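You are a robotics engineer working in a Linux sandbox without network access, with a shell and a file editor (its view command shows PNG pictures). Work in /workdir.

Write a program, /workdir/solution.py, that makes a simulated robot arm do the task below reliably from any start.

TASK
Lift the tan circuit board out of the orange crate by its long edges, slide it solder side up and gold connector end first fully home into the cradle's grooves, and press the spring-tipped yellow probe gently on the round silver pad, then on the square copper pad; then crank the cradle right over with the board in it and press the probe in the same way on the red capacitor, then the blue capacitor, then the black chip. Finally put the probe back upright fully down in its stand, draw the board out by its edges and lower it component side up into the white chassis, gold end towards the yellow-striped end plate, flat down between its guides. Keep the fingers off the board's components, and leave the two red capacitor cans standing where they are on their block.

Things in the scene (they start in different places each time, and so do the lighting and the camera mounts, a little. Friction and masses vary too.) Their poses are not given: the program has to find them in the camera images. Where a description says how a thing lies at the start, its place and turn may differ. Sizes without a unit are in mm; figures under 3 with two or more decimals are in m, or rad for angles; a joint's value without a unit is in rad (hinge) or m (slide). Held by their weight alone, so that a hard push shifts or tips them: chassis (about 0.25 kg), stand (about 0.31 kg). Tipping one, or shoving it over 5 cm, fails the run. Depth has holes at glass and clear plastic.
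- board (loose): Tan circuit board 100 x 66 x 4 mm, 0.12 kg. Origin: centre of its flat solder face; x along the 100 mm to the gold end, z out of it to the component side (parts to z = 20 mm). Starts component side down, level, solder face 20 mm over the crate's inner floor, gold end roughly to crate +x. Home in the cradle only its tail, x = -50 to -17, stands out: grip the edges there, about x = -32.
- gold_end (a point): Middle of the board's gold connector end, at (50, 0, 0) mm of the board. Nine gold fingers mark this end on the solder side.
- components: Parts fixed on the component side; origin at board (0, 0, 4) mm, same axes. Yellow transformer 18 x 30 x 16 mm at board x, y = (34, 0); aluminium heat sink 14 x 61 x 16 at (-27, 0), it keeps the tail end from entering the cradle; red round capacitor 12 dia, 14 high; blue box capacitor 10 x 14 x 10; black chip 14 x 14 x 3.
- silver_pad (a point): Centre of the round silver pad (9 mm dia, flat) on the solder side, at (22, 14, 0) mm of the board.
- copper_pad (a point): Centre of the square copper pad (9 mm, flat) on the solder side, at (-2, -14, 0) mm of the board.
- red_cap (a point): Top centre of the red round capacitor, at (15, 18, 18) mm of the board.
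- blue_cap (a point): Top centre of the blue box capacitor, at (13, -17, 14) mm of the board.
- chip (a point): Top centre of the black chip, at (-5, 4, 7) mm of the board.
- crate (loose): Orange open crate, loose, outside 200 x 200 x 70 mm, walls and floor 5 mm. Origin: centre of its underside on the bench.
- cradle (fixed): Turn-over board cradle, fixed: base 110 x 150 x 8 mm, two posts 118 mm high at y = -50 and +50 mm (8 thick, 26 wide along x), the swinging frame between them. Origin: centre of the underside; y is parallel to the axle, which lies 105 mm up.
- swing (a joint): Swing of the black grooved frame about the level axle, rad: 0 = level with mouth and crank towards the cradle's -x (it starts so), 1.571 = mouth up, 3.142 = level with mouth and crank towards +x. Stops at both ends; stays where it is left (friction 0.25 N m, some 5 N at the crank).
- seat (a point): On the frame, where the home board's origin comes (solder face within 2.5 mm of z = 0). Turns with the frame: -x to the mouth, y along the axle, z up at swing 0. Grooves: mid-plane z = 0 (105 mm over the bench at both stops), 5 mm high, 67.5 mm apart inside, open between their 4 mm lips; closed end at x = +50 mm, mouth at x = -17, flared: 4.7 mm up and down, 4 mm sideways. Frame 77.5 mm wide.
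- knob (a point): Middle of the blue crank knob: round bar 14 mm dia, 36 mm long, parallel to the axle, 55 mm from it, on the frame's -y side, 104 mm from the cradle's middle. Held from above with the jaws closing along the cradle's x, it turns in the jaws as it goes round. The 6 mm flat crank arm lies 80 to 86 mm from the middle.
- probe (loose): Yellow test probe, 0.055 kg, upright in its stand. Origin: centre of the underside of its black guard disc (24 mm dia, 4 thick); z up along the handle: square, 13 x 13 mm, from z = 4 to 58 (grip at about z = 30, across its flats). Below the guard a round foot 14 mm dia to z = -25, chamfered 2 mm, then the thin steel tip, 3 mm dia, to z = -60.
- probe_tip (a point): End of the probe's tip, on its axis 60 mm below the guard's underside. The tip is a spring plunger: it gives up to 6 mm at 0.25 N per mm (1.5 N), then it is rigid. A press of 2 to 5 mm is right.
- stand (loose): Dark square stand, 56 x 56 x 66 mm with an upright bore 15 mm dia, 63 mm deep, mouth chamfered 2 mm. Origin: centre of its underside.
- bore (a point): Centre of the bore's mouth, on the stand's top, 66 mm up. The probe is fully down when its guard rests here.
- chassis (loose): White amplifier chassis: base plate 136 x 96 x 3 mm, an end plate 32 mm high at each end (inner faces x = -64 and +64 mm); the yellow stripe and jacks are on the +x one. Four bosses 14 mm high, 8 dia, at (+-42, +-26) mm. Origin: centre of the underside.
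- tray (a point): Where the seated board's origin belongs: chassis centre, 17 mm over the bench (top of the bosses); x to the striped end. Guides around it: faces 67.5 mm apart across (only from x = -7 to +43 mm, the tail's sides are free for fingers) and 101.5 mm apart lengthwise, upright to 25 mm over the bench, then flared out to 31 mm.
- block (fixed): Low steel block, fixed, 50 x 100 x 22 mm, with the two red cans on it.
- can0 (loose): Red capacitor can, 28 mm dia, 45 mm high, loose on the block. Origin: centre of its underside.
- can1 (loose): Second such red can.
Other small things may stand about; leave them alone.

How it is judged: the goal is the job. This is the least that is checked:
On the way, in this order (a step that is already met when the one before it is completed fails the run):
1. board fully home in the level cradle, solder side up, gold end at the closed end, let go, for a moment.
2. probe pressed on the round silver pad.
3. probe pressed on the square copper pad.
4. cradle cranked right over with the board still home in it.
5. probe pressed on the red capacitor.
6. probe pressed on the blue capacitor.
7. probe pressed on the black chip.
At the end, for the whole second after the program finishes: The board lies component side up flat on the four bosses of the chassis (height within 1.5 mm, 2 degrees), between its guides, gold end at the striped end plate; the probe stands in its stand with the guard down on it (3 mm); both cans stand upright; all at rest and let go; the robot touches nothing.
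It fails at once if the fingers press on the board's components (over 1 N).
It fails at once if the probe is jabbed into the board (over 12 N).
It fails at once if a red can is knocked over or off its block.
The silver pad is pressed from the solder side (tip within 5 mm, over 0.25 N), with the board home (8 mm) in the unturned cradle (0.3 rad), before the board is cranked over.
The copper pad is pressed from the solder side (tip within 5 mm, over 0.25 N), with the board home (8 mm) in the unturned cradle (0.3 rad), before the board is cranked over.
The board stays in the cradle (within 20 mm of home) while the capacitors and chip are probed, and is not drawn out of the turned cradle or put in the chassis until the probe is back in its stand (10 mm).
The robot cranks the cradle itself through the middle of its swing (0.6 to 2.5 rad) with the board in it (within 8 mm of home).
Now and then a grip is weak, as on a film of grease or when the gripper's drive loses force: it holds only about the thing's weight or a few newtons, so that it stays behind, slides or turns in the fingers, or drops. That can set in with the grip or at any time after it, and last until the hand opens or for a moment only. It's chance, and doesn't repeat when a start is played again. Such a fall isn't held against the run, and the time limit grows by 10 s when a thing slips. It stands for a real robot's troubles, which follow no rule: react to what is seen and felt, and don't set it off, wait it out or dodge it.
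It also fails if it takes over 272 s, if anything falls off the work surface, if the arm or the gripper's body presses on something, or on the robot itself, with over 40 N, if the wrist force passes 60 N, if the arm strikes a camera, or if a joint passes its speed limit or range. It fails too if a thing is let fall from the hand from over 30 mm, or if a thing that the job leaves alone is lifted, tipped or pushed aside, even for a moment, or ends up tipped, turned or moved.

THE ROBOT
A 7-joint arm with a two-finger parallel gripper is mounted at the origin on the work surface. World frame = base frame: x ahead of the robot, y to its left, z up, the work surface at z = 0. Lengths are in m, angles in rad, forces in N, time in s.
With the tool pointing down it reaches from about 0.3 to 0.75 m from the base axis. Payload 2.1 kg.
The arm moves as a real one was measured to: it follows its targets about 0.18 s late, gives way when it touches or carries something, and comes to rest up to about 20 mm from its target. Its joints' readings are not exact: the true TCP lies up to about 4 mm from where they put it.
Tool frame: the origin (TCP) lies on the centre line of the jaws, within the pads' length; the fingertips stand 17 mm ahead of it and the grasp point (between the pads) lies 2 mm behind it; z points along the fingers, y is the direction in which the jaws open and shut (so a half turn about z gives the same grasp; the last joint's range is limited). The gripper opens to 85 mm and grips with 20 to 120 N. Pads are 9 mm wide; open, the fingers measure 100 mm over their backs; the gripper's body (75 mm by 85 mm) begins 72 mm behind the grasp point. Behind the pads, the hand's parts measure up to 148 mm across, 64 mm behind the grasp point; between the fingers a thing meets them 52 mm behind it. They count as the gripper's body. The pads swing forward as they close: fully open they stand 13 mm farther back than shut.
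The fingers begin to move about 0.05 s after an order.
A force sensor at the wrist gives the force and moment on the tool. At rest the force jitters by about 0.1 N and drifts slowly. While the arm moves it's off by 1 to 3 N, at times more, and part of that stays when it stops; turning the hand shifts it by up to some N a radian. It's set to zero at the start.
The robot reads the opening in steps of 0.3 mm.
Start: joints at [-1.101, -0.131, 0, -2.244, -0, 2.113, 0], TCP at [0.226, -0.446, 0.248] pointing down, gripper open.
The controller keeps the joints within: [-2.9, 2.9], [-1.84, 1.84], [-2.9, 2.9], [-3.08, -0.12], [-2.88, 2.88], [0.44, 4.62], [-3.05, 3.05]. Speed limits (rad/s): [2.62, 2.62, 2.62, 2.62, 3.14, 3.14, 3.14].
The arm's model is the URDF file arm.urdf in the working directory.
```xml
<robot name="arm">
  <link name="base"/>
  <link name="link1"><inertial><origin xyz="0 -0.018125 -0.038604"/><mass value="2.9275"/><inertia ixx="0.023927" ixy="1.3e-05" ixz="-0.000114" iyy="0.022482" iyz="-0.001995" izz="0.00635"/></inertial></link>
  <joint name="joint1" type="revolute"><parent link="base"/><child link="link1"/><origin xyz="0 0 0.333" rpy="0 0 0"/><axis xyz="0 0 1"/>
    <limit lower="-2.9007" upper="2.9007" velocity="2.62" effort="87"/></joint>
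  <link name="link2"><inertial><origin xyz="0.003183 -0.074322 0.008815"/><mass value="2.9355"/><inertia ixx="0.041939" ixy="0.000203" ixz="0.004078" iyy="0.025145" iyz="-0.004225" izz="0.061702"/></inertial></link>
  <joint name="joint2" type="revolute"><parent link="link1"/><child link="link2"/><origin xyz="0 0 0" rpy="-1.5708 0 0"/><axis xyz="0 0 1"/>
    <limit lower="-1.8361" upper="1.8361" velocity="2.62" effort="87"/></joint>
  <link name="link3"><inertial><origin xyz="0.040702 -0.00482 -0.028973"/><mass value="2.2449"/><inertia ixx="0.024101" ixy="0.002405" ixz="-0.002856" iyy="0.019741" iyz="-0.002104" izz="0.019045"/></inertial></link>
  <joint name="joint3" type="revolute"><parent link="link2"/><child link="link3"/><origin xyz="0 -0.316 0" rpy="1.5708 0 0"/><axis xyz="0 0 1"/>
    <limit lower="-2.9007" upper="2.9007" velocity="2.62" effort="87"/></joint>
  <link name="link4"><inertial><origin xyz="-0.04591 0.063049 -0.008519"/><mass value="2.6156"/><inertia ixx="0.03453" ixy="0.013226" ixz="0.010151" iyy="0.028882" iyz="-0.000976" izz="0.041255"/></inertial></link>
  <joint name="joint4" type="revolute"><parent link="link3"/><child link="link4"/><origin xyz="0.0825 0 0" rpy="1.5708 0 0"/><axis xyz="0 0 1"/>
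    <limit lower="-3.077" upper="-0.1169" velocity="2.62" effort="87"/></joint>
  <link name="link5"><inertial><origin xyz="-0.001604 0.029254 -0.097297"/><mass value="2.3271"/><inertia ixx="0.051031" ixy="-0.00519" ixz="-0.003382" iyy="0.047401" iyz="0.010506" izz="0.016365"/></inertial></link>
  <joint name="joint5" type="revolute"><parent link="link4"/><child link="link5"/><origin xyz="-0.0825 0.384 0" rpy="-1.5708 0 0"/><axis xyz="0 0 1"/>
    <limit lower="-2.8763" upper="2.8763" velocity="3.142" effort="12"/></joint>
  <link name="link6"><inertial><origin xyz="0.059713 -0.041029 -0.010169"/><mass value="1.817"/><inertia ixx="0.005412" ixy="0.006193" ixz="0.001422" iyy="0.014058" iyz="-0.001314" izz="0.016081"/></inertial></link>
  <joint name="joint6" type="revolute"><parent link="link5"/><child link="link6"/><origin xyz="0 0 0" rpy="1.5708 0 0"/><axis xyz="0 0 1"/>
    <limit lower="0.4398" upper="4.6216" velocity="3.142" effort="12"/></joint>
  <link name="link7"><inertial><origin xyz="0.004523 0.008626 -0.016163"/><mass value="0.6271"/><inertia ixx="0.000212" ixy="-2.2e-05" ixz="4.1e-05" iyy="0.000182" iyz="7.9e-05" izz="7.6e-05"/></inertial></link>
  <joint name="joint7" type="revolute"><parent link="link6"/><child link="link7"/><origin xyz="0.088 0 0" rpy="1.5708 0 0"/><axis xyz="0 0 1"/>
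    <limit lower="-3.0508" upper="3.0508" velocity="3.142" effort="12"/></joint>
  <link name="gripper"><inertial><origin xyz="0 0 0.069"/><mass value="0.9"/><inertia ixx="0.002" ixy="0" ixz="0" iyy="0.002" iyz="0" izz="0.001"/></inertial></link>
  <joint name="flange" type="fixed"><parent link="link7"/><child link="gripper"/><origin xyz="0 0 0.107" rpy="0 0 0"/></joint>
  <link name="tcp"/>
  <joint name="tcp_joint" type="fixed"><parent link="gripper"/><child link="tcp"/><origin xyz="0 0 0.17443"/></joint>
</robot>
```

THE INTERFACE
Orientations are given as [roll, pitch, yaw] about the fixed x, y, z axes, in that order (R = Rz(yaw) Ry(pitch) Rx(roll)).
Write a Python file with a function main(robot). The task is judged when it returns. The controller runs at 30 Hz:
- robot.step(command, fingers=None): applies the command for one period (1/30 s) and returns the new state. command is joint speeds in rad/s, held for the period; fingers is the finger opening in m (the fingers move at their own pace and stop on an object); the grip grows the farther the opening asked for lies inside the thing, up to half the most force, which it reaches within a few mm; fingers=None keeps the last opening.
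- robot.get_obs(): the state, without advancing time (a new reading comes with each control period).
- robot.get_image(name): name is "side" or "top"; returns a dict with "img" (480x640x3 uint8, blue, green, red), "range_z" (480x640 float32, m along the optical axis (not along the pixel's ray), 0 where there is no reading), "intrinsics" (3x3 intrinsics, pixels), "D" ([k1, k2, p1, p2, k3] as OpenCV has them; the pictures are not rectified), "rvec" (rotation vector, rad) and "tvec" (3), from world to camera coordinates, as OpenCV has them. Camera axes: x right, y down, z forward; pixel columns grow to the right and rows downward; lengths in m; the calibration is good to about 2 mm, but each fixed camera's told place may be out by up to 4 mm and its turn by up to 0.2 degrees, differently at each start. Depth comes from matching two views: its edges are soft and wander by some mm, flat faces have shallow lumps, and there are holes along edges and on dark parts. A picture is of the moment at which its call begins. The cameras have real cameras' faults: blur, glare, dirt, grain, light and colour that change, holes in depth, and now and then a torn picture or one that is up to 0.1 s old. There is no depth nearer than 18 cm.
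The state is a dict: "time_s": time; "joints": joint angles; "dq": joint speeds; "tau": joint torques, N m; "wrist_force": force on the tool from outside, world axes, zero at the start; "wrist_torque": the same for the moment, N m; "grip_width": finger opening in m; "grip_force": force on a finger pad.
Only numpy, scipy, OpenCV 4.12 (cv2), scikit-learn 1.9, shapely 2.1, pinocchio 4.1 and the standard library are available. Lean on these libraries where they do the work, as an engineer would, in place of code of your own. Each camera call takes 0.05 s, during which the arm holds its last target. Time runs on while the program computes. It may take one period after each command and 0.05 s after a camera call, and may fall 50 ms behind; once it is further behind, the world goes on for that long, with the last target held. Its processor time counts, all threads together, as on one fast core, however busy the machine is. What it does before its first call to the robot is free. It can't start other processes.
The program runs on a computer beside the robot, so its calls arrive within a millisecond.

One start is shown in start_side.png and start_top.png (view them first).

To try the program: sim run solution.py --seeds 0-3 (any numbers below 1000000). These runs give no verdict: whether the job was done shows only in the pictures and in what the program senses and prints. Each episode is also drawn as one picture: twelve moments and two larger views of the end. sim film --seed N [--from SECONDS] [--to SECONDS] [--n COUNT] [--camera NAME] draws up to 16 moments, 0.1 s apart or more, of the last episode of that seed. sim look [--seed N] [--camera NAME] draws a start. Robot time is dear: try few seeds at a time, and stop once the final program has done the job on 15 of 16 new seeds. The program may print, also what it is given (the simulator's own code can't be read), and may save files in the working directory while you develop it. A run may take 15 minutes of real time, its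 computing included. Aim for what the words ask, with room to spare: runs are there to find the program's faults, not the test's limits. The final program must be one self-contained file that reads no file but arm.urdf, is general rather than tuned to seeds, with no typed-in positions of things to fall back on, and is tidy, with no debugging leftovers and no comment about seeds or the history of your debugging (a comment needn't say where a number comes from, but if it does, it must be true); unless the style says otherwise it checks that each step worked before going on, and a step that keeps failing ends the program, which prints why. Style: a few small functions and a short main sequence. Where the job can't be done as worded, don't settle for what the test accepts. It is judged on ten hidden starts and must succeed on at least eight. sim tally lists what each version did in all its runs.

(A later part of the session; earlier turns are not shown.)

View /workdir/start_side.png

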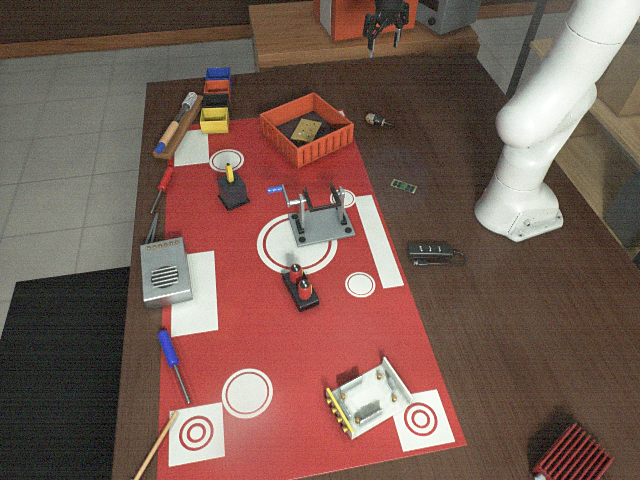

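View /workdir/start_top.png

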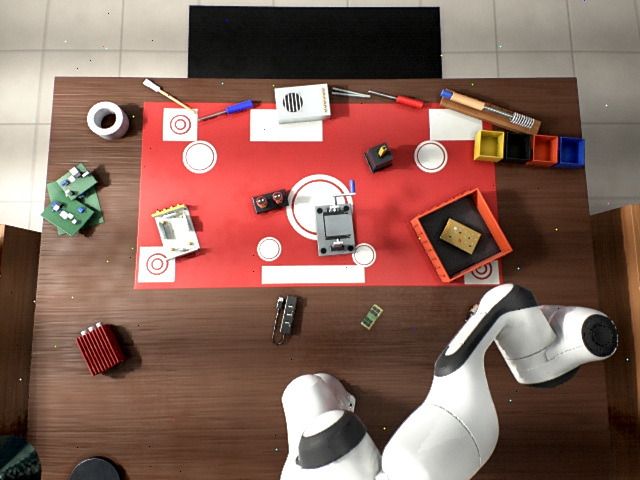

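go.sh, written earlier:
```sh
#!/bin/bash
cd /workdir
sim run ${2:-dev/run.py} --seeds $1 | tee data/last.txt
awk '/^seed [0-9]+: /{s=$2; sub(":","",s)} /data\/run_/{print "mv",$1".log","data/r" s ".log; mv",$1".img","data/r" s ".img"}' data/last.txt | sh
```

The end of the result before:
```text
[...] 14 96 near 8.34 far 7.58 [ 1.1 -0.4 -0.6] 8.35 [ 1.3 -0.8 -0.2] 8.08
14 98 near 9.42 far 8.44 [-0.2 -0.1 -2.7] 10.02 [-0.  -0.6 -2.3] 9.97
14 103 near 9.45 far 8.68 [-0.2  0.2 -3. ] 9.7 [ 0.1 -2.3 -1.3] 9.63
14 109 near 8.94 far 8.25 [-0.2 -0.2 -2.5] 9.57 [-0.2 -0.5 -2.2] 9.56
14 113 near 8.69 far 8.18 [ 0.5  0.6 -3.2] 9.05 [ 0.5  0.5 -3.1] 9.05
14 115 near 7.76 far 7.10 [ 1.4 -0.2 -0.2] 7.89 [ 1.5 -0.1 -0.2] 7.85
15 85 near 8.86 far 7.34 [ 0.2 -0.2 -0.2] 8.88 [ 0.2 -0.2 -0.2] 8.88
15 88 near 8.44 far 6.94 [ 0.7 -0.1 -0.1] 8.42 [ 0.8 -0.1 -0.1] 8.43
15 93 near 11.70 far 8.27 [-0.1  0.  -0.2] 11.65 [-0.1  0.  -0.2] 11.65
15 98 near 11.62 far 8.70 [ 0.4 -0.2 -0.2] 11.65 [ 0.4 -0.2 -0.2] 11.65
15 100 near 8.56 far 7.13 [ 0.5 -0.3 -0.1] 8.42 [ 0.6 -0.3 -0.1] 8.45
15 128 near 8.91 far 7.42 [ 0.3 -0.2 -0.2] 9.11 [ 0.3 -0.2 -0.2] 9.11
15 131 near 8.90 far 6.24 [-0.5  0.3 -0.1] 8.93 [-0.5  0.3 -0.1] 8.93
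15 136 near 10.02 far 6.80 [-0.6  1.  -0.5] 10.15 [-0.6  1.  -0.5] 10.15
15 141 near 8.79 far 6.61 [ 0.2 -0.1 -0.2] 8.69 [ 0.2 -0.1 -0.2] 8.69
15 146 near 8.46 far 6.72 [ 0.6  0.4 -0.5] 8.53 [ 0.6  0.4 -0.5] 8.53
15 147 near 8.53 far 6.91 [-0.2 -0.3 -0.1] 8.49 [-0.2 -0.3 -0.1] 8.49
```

```bash
cd /workdir && cat > /tmp/e.py <<'E'
import sys; sys.path.insert(0,'dev'); from ed import Ed
e=Ed()
e.between('''    rough = search([view], parts, lambda x: hand @ slid(*x)''','''    print("  held"''','''    def fitted(start):
        x = fit(lambda x: [(view, parts, hand @ slid(*x))], [*start, 0, 0], np.array([0.003, 0.05, 0.001, 0.002]))
        return x, edge_scores([view], parts, (hand @ slid(*x))[None])[0]

    steps = np.arange(-14, 15, 2)
    x, score = fitted((0, 0))
    other, other_score = fitted(search([view], parts, lambda x: hand @ slid(*x), steps * MM, np.radians(steps)))
    if other_score > CLEARLY * score:
        x = other
''')
e.rep('''TRIES = 4
''','''TRIES = 4
CLEARLY = 1.05  # a thing counts as moved only if its outline shows this much better in the new place
''')
e.rep("if new > 1.1 * old:","if new > CLEARLY * old:")
e.between('''    tries = np.stack(np.meshgrid(np.arange(-14, 42''','''    poses = np.array([hand''','''    tries = np.array(list(product(np.arange(0, 42, 1.5) * MM, np.radians(np.arange(-12, 13, 2)), [0])))
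''')
e.rep('''    rough = tries[np.argmax(yellow * edge_scores([view], PROBE_NOSE[1:], poses))]
''','''    unmoved = (np.abs(tries) < [4 * MM, 0.05, 1]).all(1)
    rough = tries[np.argmax(yellow * edge_scores([view], PROBE_NOSE[1:], poses) * np.where(unmoved, CLEARLY, 1))]
''')
e.rep("if abs(x[0]) > 4.5 * MM or abs(x[1]) > 0.06 else","if x[0] > 4.5 * MM or abs(x[1]) > 0.07 else")
e.between('def take_probe','    arm.opening = PROBE_OPEN','''def take_probe(arm, scene):
    """Grip the probe and lift it out of its stand. A first grip across the other flats centres the hand on it."""
    yaw = nearest(heading(scene.stand), 0, np.pi / 2)
    grip = scene.stand[:3, 3] + STAND_TOP * MM * UP + PROBE_IN_HAND[:3, 3]
    hand = down(grip, yaw - np.copysign(np.pi / 2, yaw))
''')
e.rep('''    if centre:
        arm.grip(PROBE_SHUT, 0.01)
        arm.release(PROBE_OPEN)
        arm.go(down(np.r_[arm.goal[:2], grip[2]], yaw))
        arm.settle()
''','''    arm.grip(PROBE_SHUT, 0.01)
    arm.release(PROBE_OPEN)
    arm.go(down(np.r_[arm.goal[:2], grip[2]], yaw))
    arm.settle()
''')
e.rep("def probe(arm, scene, points, centre=False):","def probe(arm, scene, points):")
e.rep("take_probe(arm, scene, centre)","take_probe(arm, scene)")
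e.rep("probe(arm, scene, PADS, centre=True)","probe(arm, scene, PADS)")
e.save()
E
python /tmp/e.py; cat dev/f1.py; sed -n 1,40p dev/pl.py | head -30
```

```text
import sys; sys.dont_write_bytecode=True; sys.path.insert(0,'/workdir/dev')
import run; run.FAULTS+=[('carry_board',1,.5,2.5,99),('carry_board',2,3.3,.4,99),('probe',1,0,None,0)]
main=run.main
import sys,pickle; sys.path.insert(0,'dev'); from plot import *
L,sc=pickle.load(open(f'data/r{sys.argv[1]}.log','rb'))
err=L[:,1:4]-np.roll(L[:,4:7],2,0)
a,b=(float(sys.argv[2]),float(sys.argv[3])) if len(sys.argv)>2 else (0,999)
m=(L[:,0]>a)&(L[:,0]<b); L=L[m]; err=err[m]
plot(L[:,0],[('z',L[:,3]*1e3),('err',np.clip(err*1e3,-6,6)),('qerr',np.clip(L[:,17:24]*1e3,-15,15)),('F',L[:,9:12]),('M',L[:,12:15]),('width, force',np.c_[L[:,15]*1e3,L[:,16],L[:,38]*1e3])],H=220)
```

```bash
cd /workdir && cat > /tmp/e.py <<'E'
import sys; sys.path.insert(0,'dev'); from ed import Ed
e=Ed()
e.between('''    above = moved(knob_grip(scene, stop), (16''','''    arm.rise()
    print("  knob''','''    above = moved(knob_grip(scene, stop), (40 + FINGERTIP) * MM * UP)
    arm.over(above, (AXLE + CRANK + 15 + FINGERTIP) * MM)
    arm.opening = 0.0
    arm.wait(0.2)
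    arm.go(above)
    met = arm.feel(-UP, 52 * MM, 0.02, 8.0)
''')
e.save()
E
python /tmp/e.py; cat > dev/f3.py <<'E'
import sys; sys.dont_write_bytecode=True; sys.path.insert(0,'/workdir/dev')
import run; S=run.S
run.FAULTS+=[('press',1,.7,0,.10),('press',4,.3,.6,99),('fit_into_chassis',1,99,0,0)][:2]
# knob: no friction from the start on the first try, from two thirds of the way on the second
_follow=S.Arm.follow; n=[0]
def follow(a,path,seconds,limit=12.,soft=False):
    if limit==30:
        n[0]+=1; k=n[0]
        def p(u):
            if k==1 or k==2 and u>.62: a.opening=.0146
            return path(u)
        return _follow(a,p,seconds,limit,soft)
    return _follow(a,path,seconds,limit,soft)
S.Arm.follow=follow
main=run.main
E
dev/go.sh 16 dev/f3.py 2>&1 | cut -c1-200
```

```text
seed 16: ran (109.51 s, 1.27 s of it while the program computed)
  peaks (forces smoothed over 0.04 s; joint_speed as a share of its limit): {'wrist_N': 15.15, 'joint_speed': 0.53}
  printed:
      15.2 offset [-3.6  0.5 -1.4]
      23.2   grip [ 0.6 -0.4 -1.3]
      26.6   held [ 2.2 -2.2 -3.3 -2.5] 0.98
      29.0   held [ 0.2 -1.2  0.2 -0.8] 0.97
      35.5   home [-33.    0.6  -2.9] True
      37.2   short 1.9
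      48.3   probe [-0.4 -1.   0.3]
      50.7   nose [ 0.4  2.7 -0.1]
      50.7 fault armed press
      51.5 fault off
      52.6   nose [ 0.9 -0.8  0.5]
      56.7   press [-0.4   3.15  0.51]
      57.4 Pressed the silver pad
      58.4   nose [0.1 0.2 0.1]
      62.3   press [0.4  3.3  0.78]
      63.0 Pressed the copper pad
      63.1   nose [ 0.4  0.3 -0.1]
      64.8   nose [ 0.2  2.1 -0. ]
      68.7   stand [ 0.2 -0.2  0.2]
      87.6   knob top None
      87.6 Again: the frame is short of its stop
     108.2 Stopped: the hand met an obstacle at [0.733 0.053 0.131]
    data/run_2986273
seed 16 drawn, picture: /workdir/pics/film_59_16.png
1 run
```

```bash
cd /workdir && python dev/pl.py 16 72 109; sim film --seed 16 --from 94 --to 109 --n 12 --camera side
```

View /workdir/pics/p.png

```text
picture: /workdir/pics/part_2_16.png
```

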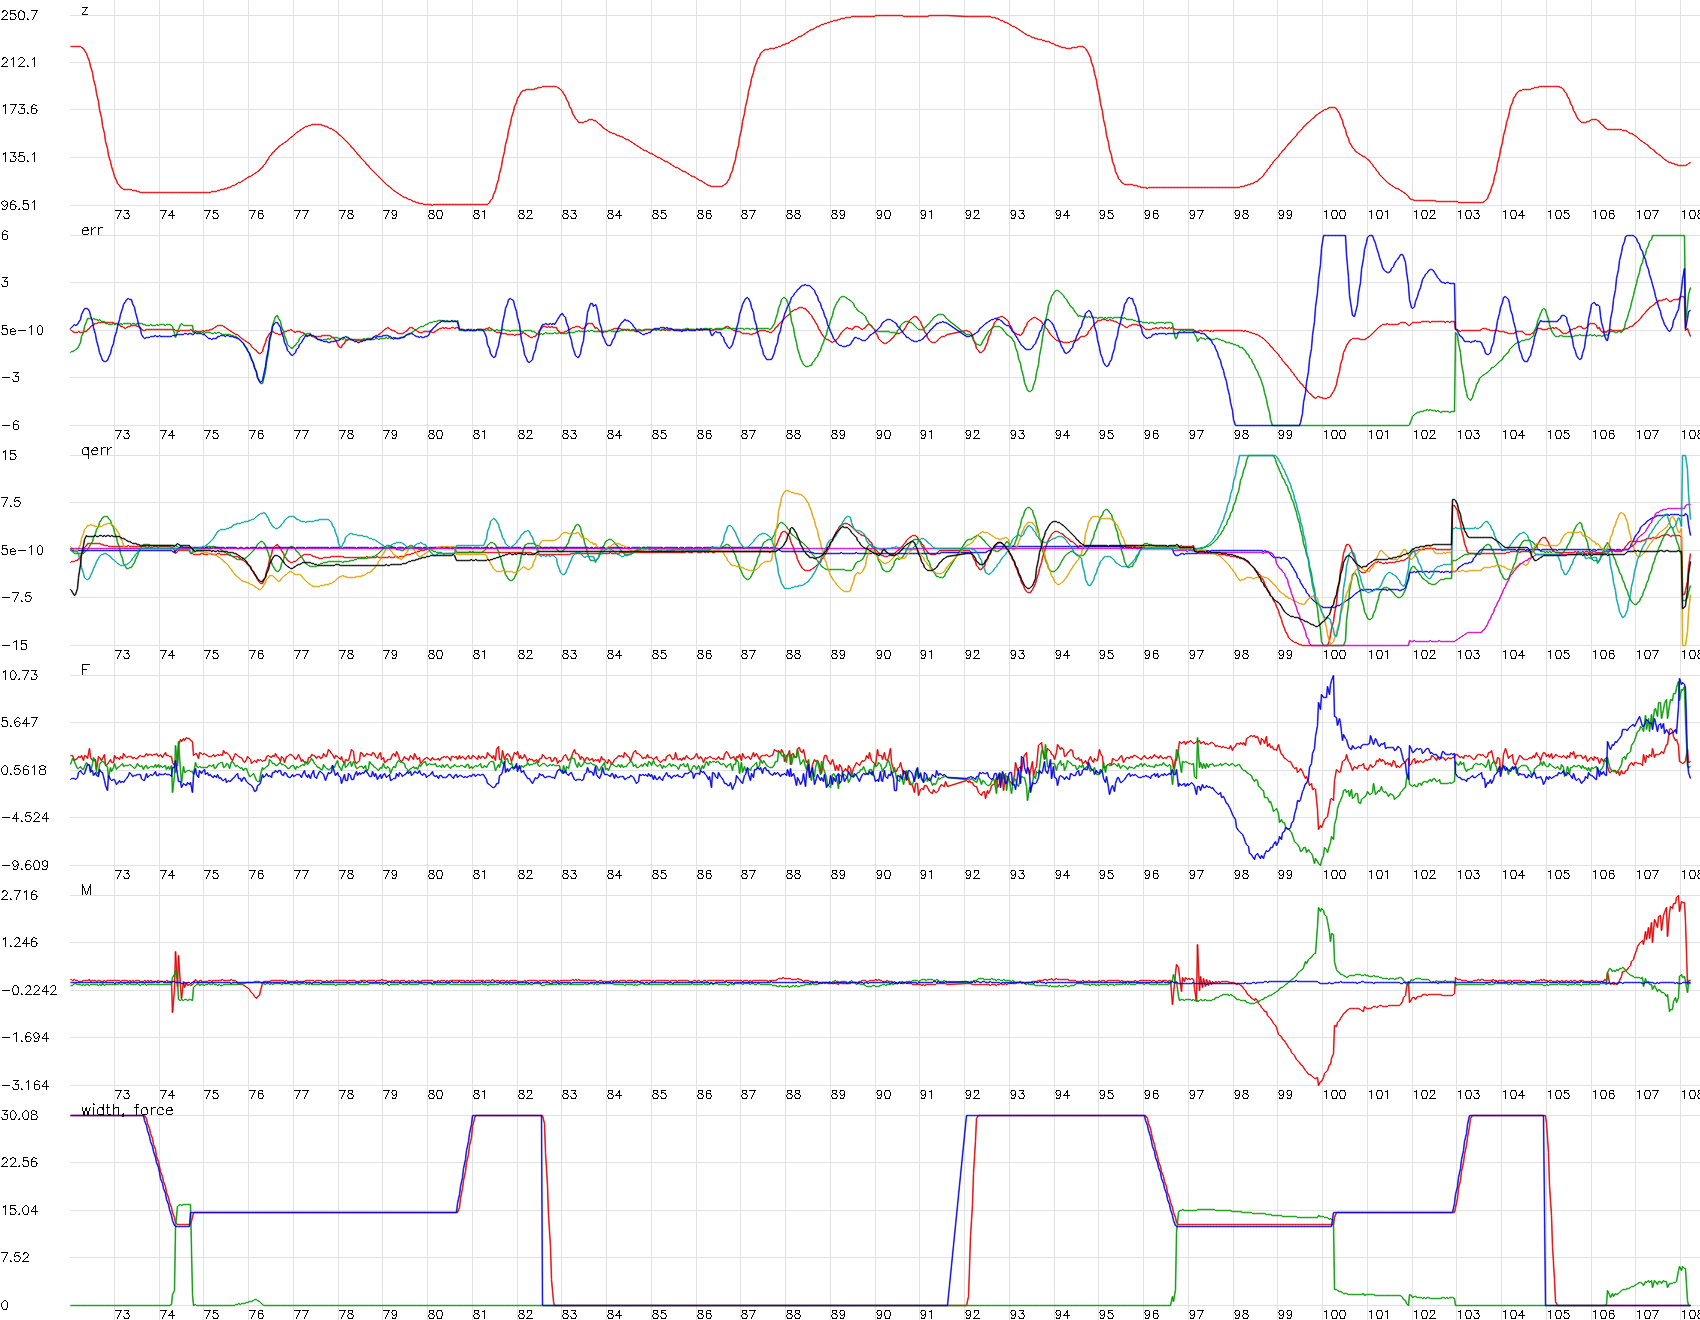

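```bash
cd /workdir && cat > dev/t.py <<'E'
import sys; sys.path.insert(0,'dev'); from ih import *
for seed in sys.argv[1:]:
    L,sc=pickle.load(open(f'data/r{seed}.log','rb'))
    m=(abs(L[:,38]-KNOB_SHUT)<1e-6)&(L[:,16]>1)
    K=L[m]; p=apply(inv(sc['cradle']),K[:,1:4])*1e3; x=p[:,0]; z=p[:,2]-107
    F=K[:,9:12]@sc['cradle'][:3,:3]
    print(seed)
    for i in range(0,len(K),14): print('  t %.1f ang %4.0f r %.1f y %.1f grip %.1f'%(K[i,0],np.degrees(np.arctan2(z[i],-x[i])),np.hypot(x[i],z[i]),p[i,1],K[i,16]),F[i]-F[0])
E
python dev/t.py 12 13 14 15 16
```

View /workdir/pics/part_2_16.png

```text
12
  t 74.0 ang   -0 r 55.1 y -106.1 grip 12.2 [0. 0. 0.]
  t 74.5 ang   -0 r 55.0 y -106.0 grip 15.8 [-1.  -2.  -2.6]
  t 75.0 ang   -0 r 55.0 y -106.0 grip 15.7 [-1.  -2.1 -3. ]
  t 75.5 ang    0 r 55.0 y -106.0 grip 15.5 [-0.9 -3.3 -7.5]
  t 75.9 ang    9 r 55.1 y -106.1 grip 15.2 [ -2.   -3.4 -10.2]
  t 76.4 ang   31 r 56.4 y -106.0 grip 14.8 [-5.7 -3.9 -8.8]
  t 76.8 ang   55 r 59.3 y -106.0 grip 14.5 [-9.7 -2.1 -3.4]
  t 77.3 ang   81 r 63.3 y -106.2 grip 14.7 [-12.5   5.    8.8]
  t 77.8 ang  114 r 63.6 y -105.9 grip 14.4 [-6.5  0.1  6.2]
  t 78.2 ang  142 r 58.8 y -105.9 grip 15.2 [-2.8 -0.2  6. ]
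  t 78.7 ang  162 r 56.3 y -106.0 grip 15.8 [-2.1  0.9  4.9]
  t 79.2 ang  175 r 55.5 y -105.9 grip 16.1 [-1.   0.5  4.6]
  t 79.7 ang  178 r 55.4 y -106.0 grip 16.6 [-2.1  3.1  9.2]
  t 80.1 ang  178 r 55.4 y -106.0 grip 16.5 [-1.9  3.4  9. ]
13
  t 78.7 ang   -0 r 55.5 y -106.0 grip 12.2 [0. 0. 0.]
  t 79.2 ang   -0 r 55.6 y -105.9 grip 16.0 [ 2.7 -0.6 -0.5]
  t 79.6 ang   -0 r 55.4 y -106.0 grip 15.9 [-0.5 -0.6 -2.6]
  t 80.1 ang    0 r 55.5 y -106.1 grip 15.6 [-0.9 -1.5 -6.2]
  t 80.6 ang    7 r 55.5 y -106.1 grip 15.3 [-1.3 -2.  -9.6]
  t 81.0 ang   30 r 56.6 y -106.1 grip 14.9 [-5.2 -2.1 -8.2]
  t 81.5 ang   54 r 59.3 y -106.1 grip 14.6 [-8.2 -1.3 -4.3]
  t 82.0 ang   80 r 63.1 y -106.1 grip 14.4 [-9.7  1.7  4.1]
  t 82.4 ang  109 r 64.8 y -106.2 grip 14.1 [-7.2  0.6  7. ]
  t 82.9 ang  139 r 59.2 y -106.4 grip 15.0 [-3.3  2.1  6.6]
  t 83.4 ang  160 r 56.2 y -106.5 grip 15.6 [-0.9  1.7  6.5]
  t 83.8 ang  173 r 55.1 y -106.5 grip 16.0 [-0.5  2.   6.2]
  t 84.3 ang  178 r 54.9 y -106.6 grip 16.4 [-0.3  3.2  9.8]
  t 84.8 ang  178 r 54.8 y -106.6 grip 16.4 [-0.2  3.1  9.5]
14
  t 75.1 ang   -0 r 55.9 y -105.8 grip 12.2 [0. 0. 0.]
  t 75.5 ang   -0 r 55.9 y -105.8 grip 16.0 [ 0.6 -0.8 -0.1]
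  t 76.0 ang   -0 r 55.6 y -106.0 grip 15.9 [-3.3  0.  -2.3]
  t 76.5 ang    0 r 55.6 y -106.0 grip 15.6 [-3.2  0.1 -6. ]
  t 76.9 ang    8 r 55.8 y -106.1 grip 15.3 [-4.  -0.7 -9.2]
  t 77.4 ang   31 r 56.9 y -106.0 grip 14.9 [-6.4  0.5 -6.9]
  t 77.9 ang   55 r 59.6 y -106.1 grip 14.5 [-10.    1.7  -3.3]
  t 78.3 ang   81 r 63.4 y -106.1 grip 14.2 [-11.1   2.8   2.1]
  t 78.8 ang  108 r 62.7 y -106.5 grip 14.6 [-9.2  3.5  7.4]
  t 79.3 ang  136 r 58.1 y -106.6 grip 15.5 [-5.7  3.3  7.7]
  t 79.7 ang  159 r 55.5 y -106.7 grip 16.2 [-3.   3.1  7.5]
  t 80.2 ang  173 r 54.7 y -106.7 grip 16.7 [-1.5  3.1  7.2]
  t 80.7 ang  180 r 54.7 y -106.7 grip 16.9 [-0.3  3.   7. ]
  t 81.1 ang -180 r 54.7 y -106.8 grip 17.0 [-0.4  3.6  8. ]
15
  t 109.7 ang   -0 r 54.8 y -106.1 grip 12.2 [0. 0. 0.]
  t 110.2 ang   -0 r 55.0 y -106.1 grip 15.8 [ 2.4 -1.1 -2.4]
  t 110.6 ang   -0 r 54.9 y -106.0 grip 15.7 [ 2.4 -1.1 -3.3]
  t 111.1 ang    0 r 55.0 y -106.1 grip 15.5 [ 2.2 -1.9 -7.1]
  t 111.6 ang    9 r 55.1 y -106.1 grip 15.2 [ 1.4 -2.2 -9.5]
  t 112.0 ang   31 r 56.4 y -106.1 grip 14.8 [-1.7 -2.3 -7.8]
  t 112.5 ang   56 r 59.4 y -106.1 grip 14.5 [-6.2 -1.2 -3.6]
  t 113.0 ang   80 r 63.1 y -106.3 grip 14.8 [-9.2  7.3  9.6]
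  t 113.4 ang  112 r 63.5 y -106.0 grip 14.4 [-2.4  1.2  6.4]
  t 113.9 ang  140 r 58.8 y -106.1 grip 15.3 [0.5 2.7 6.6]
  t 114.4 ang  161 r 56.3 y -106.1 grip 15.9 [1.5 2.2 6.4]
  t 114.8 ang  175 r 55.4 y -106.2 grip 16.3 [3.4 2.2 6.2]
  t 115.3 ang  179 r 55.4 y -106.2 grip 16.7 [ 3.3  4.9 10. ]
  t 115.8 ang  179 r 55.3 y -106.2 grip 16.7 [3.2 4.9 9.8]
16
  t 74.4 ang   -0 r 55.5 y -106.1 grip 12.2 [0. 0. 0.]
  t 96.9 ang    4 r 55.5 y -106.1 grip 15.0 [-0.9 -3.5 -2.5]
  t 97.3 ang    4 r 55.5 y -106.1 grip 15.1 [-1.2 -3.7 -2.9]
  t 97.8 ang    4 r 55.5 y -106.1 grip 15.0 [-1.2 -3.1 -4.1]
  t 98.3 ang    5 r 55.5 y -106.2 grip 14.7 [-2.  -3.5 -8.8]
  t 98.7 ang   17 r 56.5 y -106.2 grip 14.4 [-4.6 -4.9 -9.6]
  t 99.2 ang   39 r 59.3 y -106.2 grip 14.0 [-8.5 -3.2 -7.3]
  t 99.7 ang   63 r 63.4 y -106.1 grip 13.9 [-11.   -1.4  -1.9]
  t 100.1 ang   89 r 68.4 y -106.1 grip 13.6 [-11.2   1.2   7.1]
```

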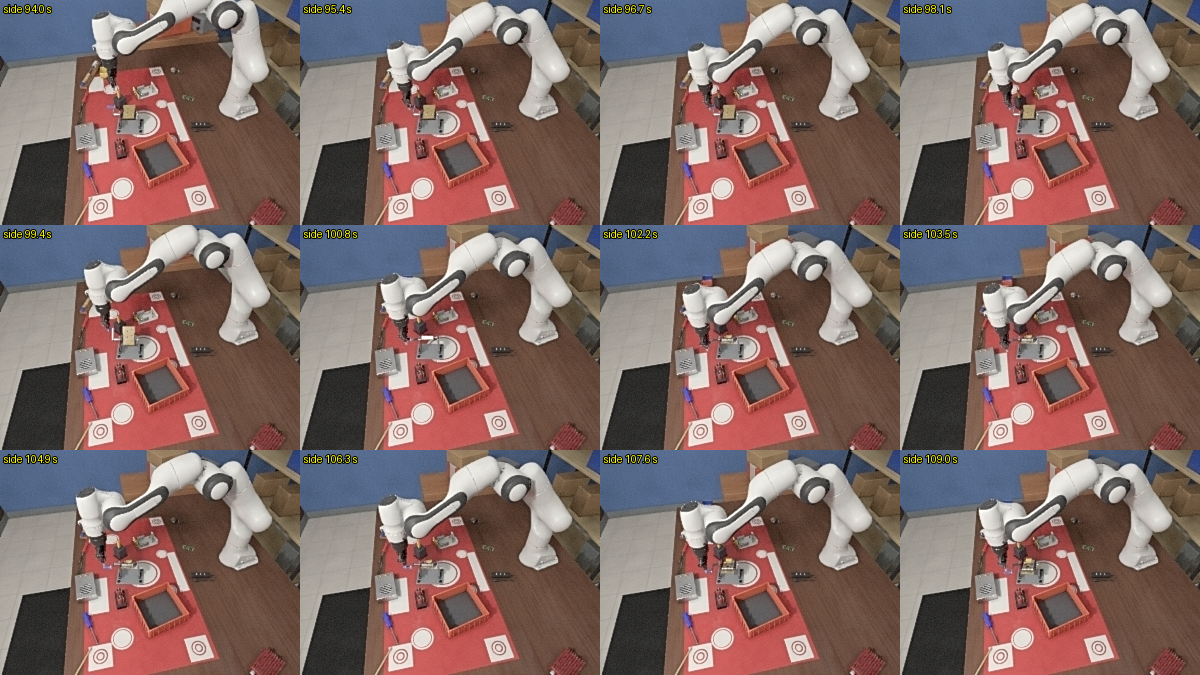

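```bash
cd /workdir && cat > /tmp/e.py <<'E'
import sys; sys.path.insert(0,'dev'); from ed import Ed
e=Ed()
e.rep('''KNOB_OPEN, KNOB_SHUT = 30 * MM, 12.5 * MM
''','''KNOB_OPEN, KNOB_SHUT = 30 * MM, 12.5 * MM
KNOB_DEPTH = 3  # of the TCP below the knob, which rolls towards the fingertips on its way up
''')
e.rep("scene.knob(swing) + 2 * MM * (UP - scene.cradle[:3, 1]),","scene.knob(swing) - MM * (KNOB_DEPTH * UP + 2 * scene.cradle[:3, 1]),")
e.rep("- (AXLE + 2) * MM * UP","- (AXLE - KNOB_DEPTH) * MM * UP")
e.rep("(40 + FINGERTIP) * MM * UP)","(45 + FINGERTIP) * MM * UP)")
e.rep("met = arm.feel(-UP, 52 * MM, 0.02, 8.0)","met = arm.feel(-UP, 52 * MM, 0.02, 8.0, give=0.002)")
e.rep("            if np.linalg.norm(self.force() - rest) > limit:","            if np.linalg.norm(self.force() - rest) > limit and np.linalg.norm(self.force()) > np.linalg.norm(rest):")
e.save()
E
python /tmp/e.py; cat > dev/f3.py <<'E'
import sys; sys.dont_write_bytecode=True; sys.path.insert(0,'/workdir/dev')
import run; S=run.S
run.FAULTS+=[('press',1,.7,0,.2),('press',4,.3,.5,99)]
_follow=S.Arm.follow; n=[0]
def follow(a,path,seconds,limit=12.,soft=False):
    if limit==30:
        n[0]+=1; k=n[0]
        def p(u):
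            if k==1 and u>.55: a.opening=.0146
            return path(u)
        return _follow(a,p,seconds,limit,soft)
    return _follow(a,path,seconds,limit,soft)
S.Arm.follow=follow
main=run.main
E
dev/go.sh 16 dev/f3.py 2>&1 | cut -c1-200; python dev/t.py 16
```

```text
seed 16: ran (166.42 s, 1.27 s of it while the program computed)
  peaks (forces smoothed over 0.04 s; joint_speed as a share of its limit): {'wrist_N': 13.33, 'joint_speed': 0.61}
  printed:
      15.2 offset [-3.6  0.5 -1.4]
      23.2   grip [ 0.6 -0.4 -1.3]
      26.6   held [ 2.2 -2.2 -3.3 -2.5] 0.98
      29.0   held [ 0.2 -1.2  0.2 -0.8] 0.97
      35.5   home [-33.    0.6  -2.9] True
      37.2   short 1.9
      48.3   probe [-0.4 -1.   0.3]
      50.7   nose [ 0.4  2.7 -0.1]
      50.7 fault armed press
      51.6 fault off
      52.6   nose [ 0.9 -0.8  0.5]
      56.7   press [-0.4   3.15  0.57]
      57.4 Pressed the silver pad
      58.4   nose [0.1 0.2 0.1]
      62.3   press [0.4  3.3  0.78]
      63.0 Pressed the copper pad
      63.1   nose [ 0.3  0.3 -0.1]
      64.8   nose [ 0.2  2.1 -0. ]
      68.7   stand [ 0.2 -0.2  0.2]
      86.7   knob top 111.42787532376377
      86.7   short 1.2
      96.8   probe [ 0.2 -0.   0.4]
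      99.8 Again: the grip gave way as the probe was lifted
     112.1   probe [ 0.1 -0.   0.3]
     114.5   nose [ 0.3  2.  -0. ]
     116.4   nose [0.7 0.1 0. ]
     119.7   press [0.8  3.14 1.32]
     120.3 Pressed the red capacitor
     120.3 fault armed press
     121.3   nose [-0.5 -0.  -0.3]
     125.3   press [-1.4   3.02  0.87]
     126.0 Pressed the blue capacitor
     126.9   nose [ 0.1 -1.   0.2]
     130.8   press [-0.2   3.14  0.55]
     131.5 Pressed the chip
     131.6   nose [ 0.6 -0.4 -0.2]
     133.4   nose [ 0.3  2.  -0. ]
     137.9   stand [ 0.1 -0.1 -8.2]
     137.9 fault off
     146.8   grip [ 0.1 -0.2 -0.7]
     153.2   held [-1.  -1.7  0.3  0.6] 0.8
     155.8   held [ 0.2 -0.5  0.7  0.6] 0.76
     160.7   tray [ 0.2  0.3 -0.5]
     164.7   final [ 0.6 -0.3 -1. ]
     164.7 Done: the board is tested and lies in the chassis
    WEAK 96.9-99.3 force 3.6
    WEAK 124.0-124.4 force 0.5
    WEAK 124.6-124.8 force 0.5
    WEAK 125.7-127.1 force 0.5
    WEAK 129.0-130.1 force 0.5
    WEAK 131.2-132.5 force 0.5
    WEAK 134.4-136.1 force 0.5
    WEAK 137.6-137.9 force 0.6
    data/run_2986273
seed 16 drawn, picture: /workdir/pics/film_60_16.png
1 run
16
  t 74.4 ang   -5 r 55.7 y -106.1 grip 13.1 [0. 0. 0.]
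  t 74.8 ang   -5 r 55.6 y -106.0 grip 17.0 [-1.  -3.4 -2.7]
  t 75.3 ang   -5 r 55.5 y -106.0 grip 17.0 [-2.  -3.4 -3. ]
  t 75.8 ang   -5 r 55.5 y -106.1 grip 16.7 [-1.8 -4.  -7.5]
  t 76.2 ang    1 r 55.0 y -106.1 grip 16.4 [ -2.4  -4.4 -10.9]
  t 76.7 ang   24 r 54.1 y -106.0 grip 16.0 [-5.5 -3.6 -8.9]
  t 77.2 ang   50 r 55.1 y -106.0 grip 15.6 [-9.7 -2.4 -5.7]
  t 77.6 ang   79 r 58.3 y -106.1 grip 15.5 [-12.3   1.3   3.6]
```

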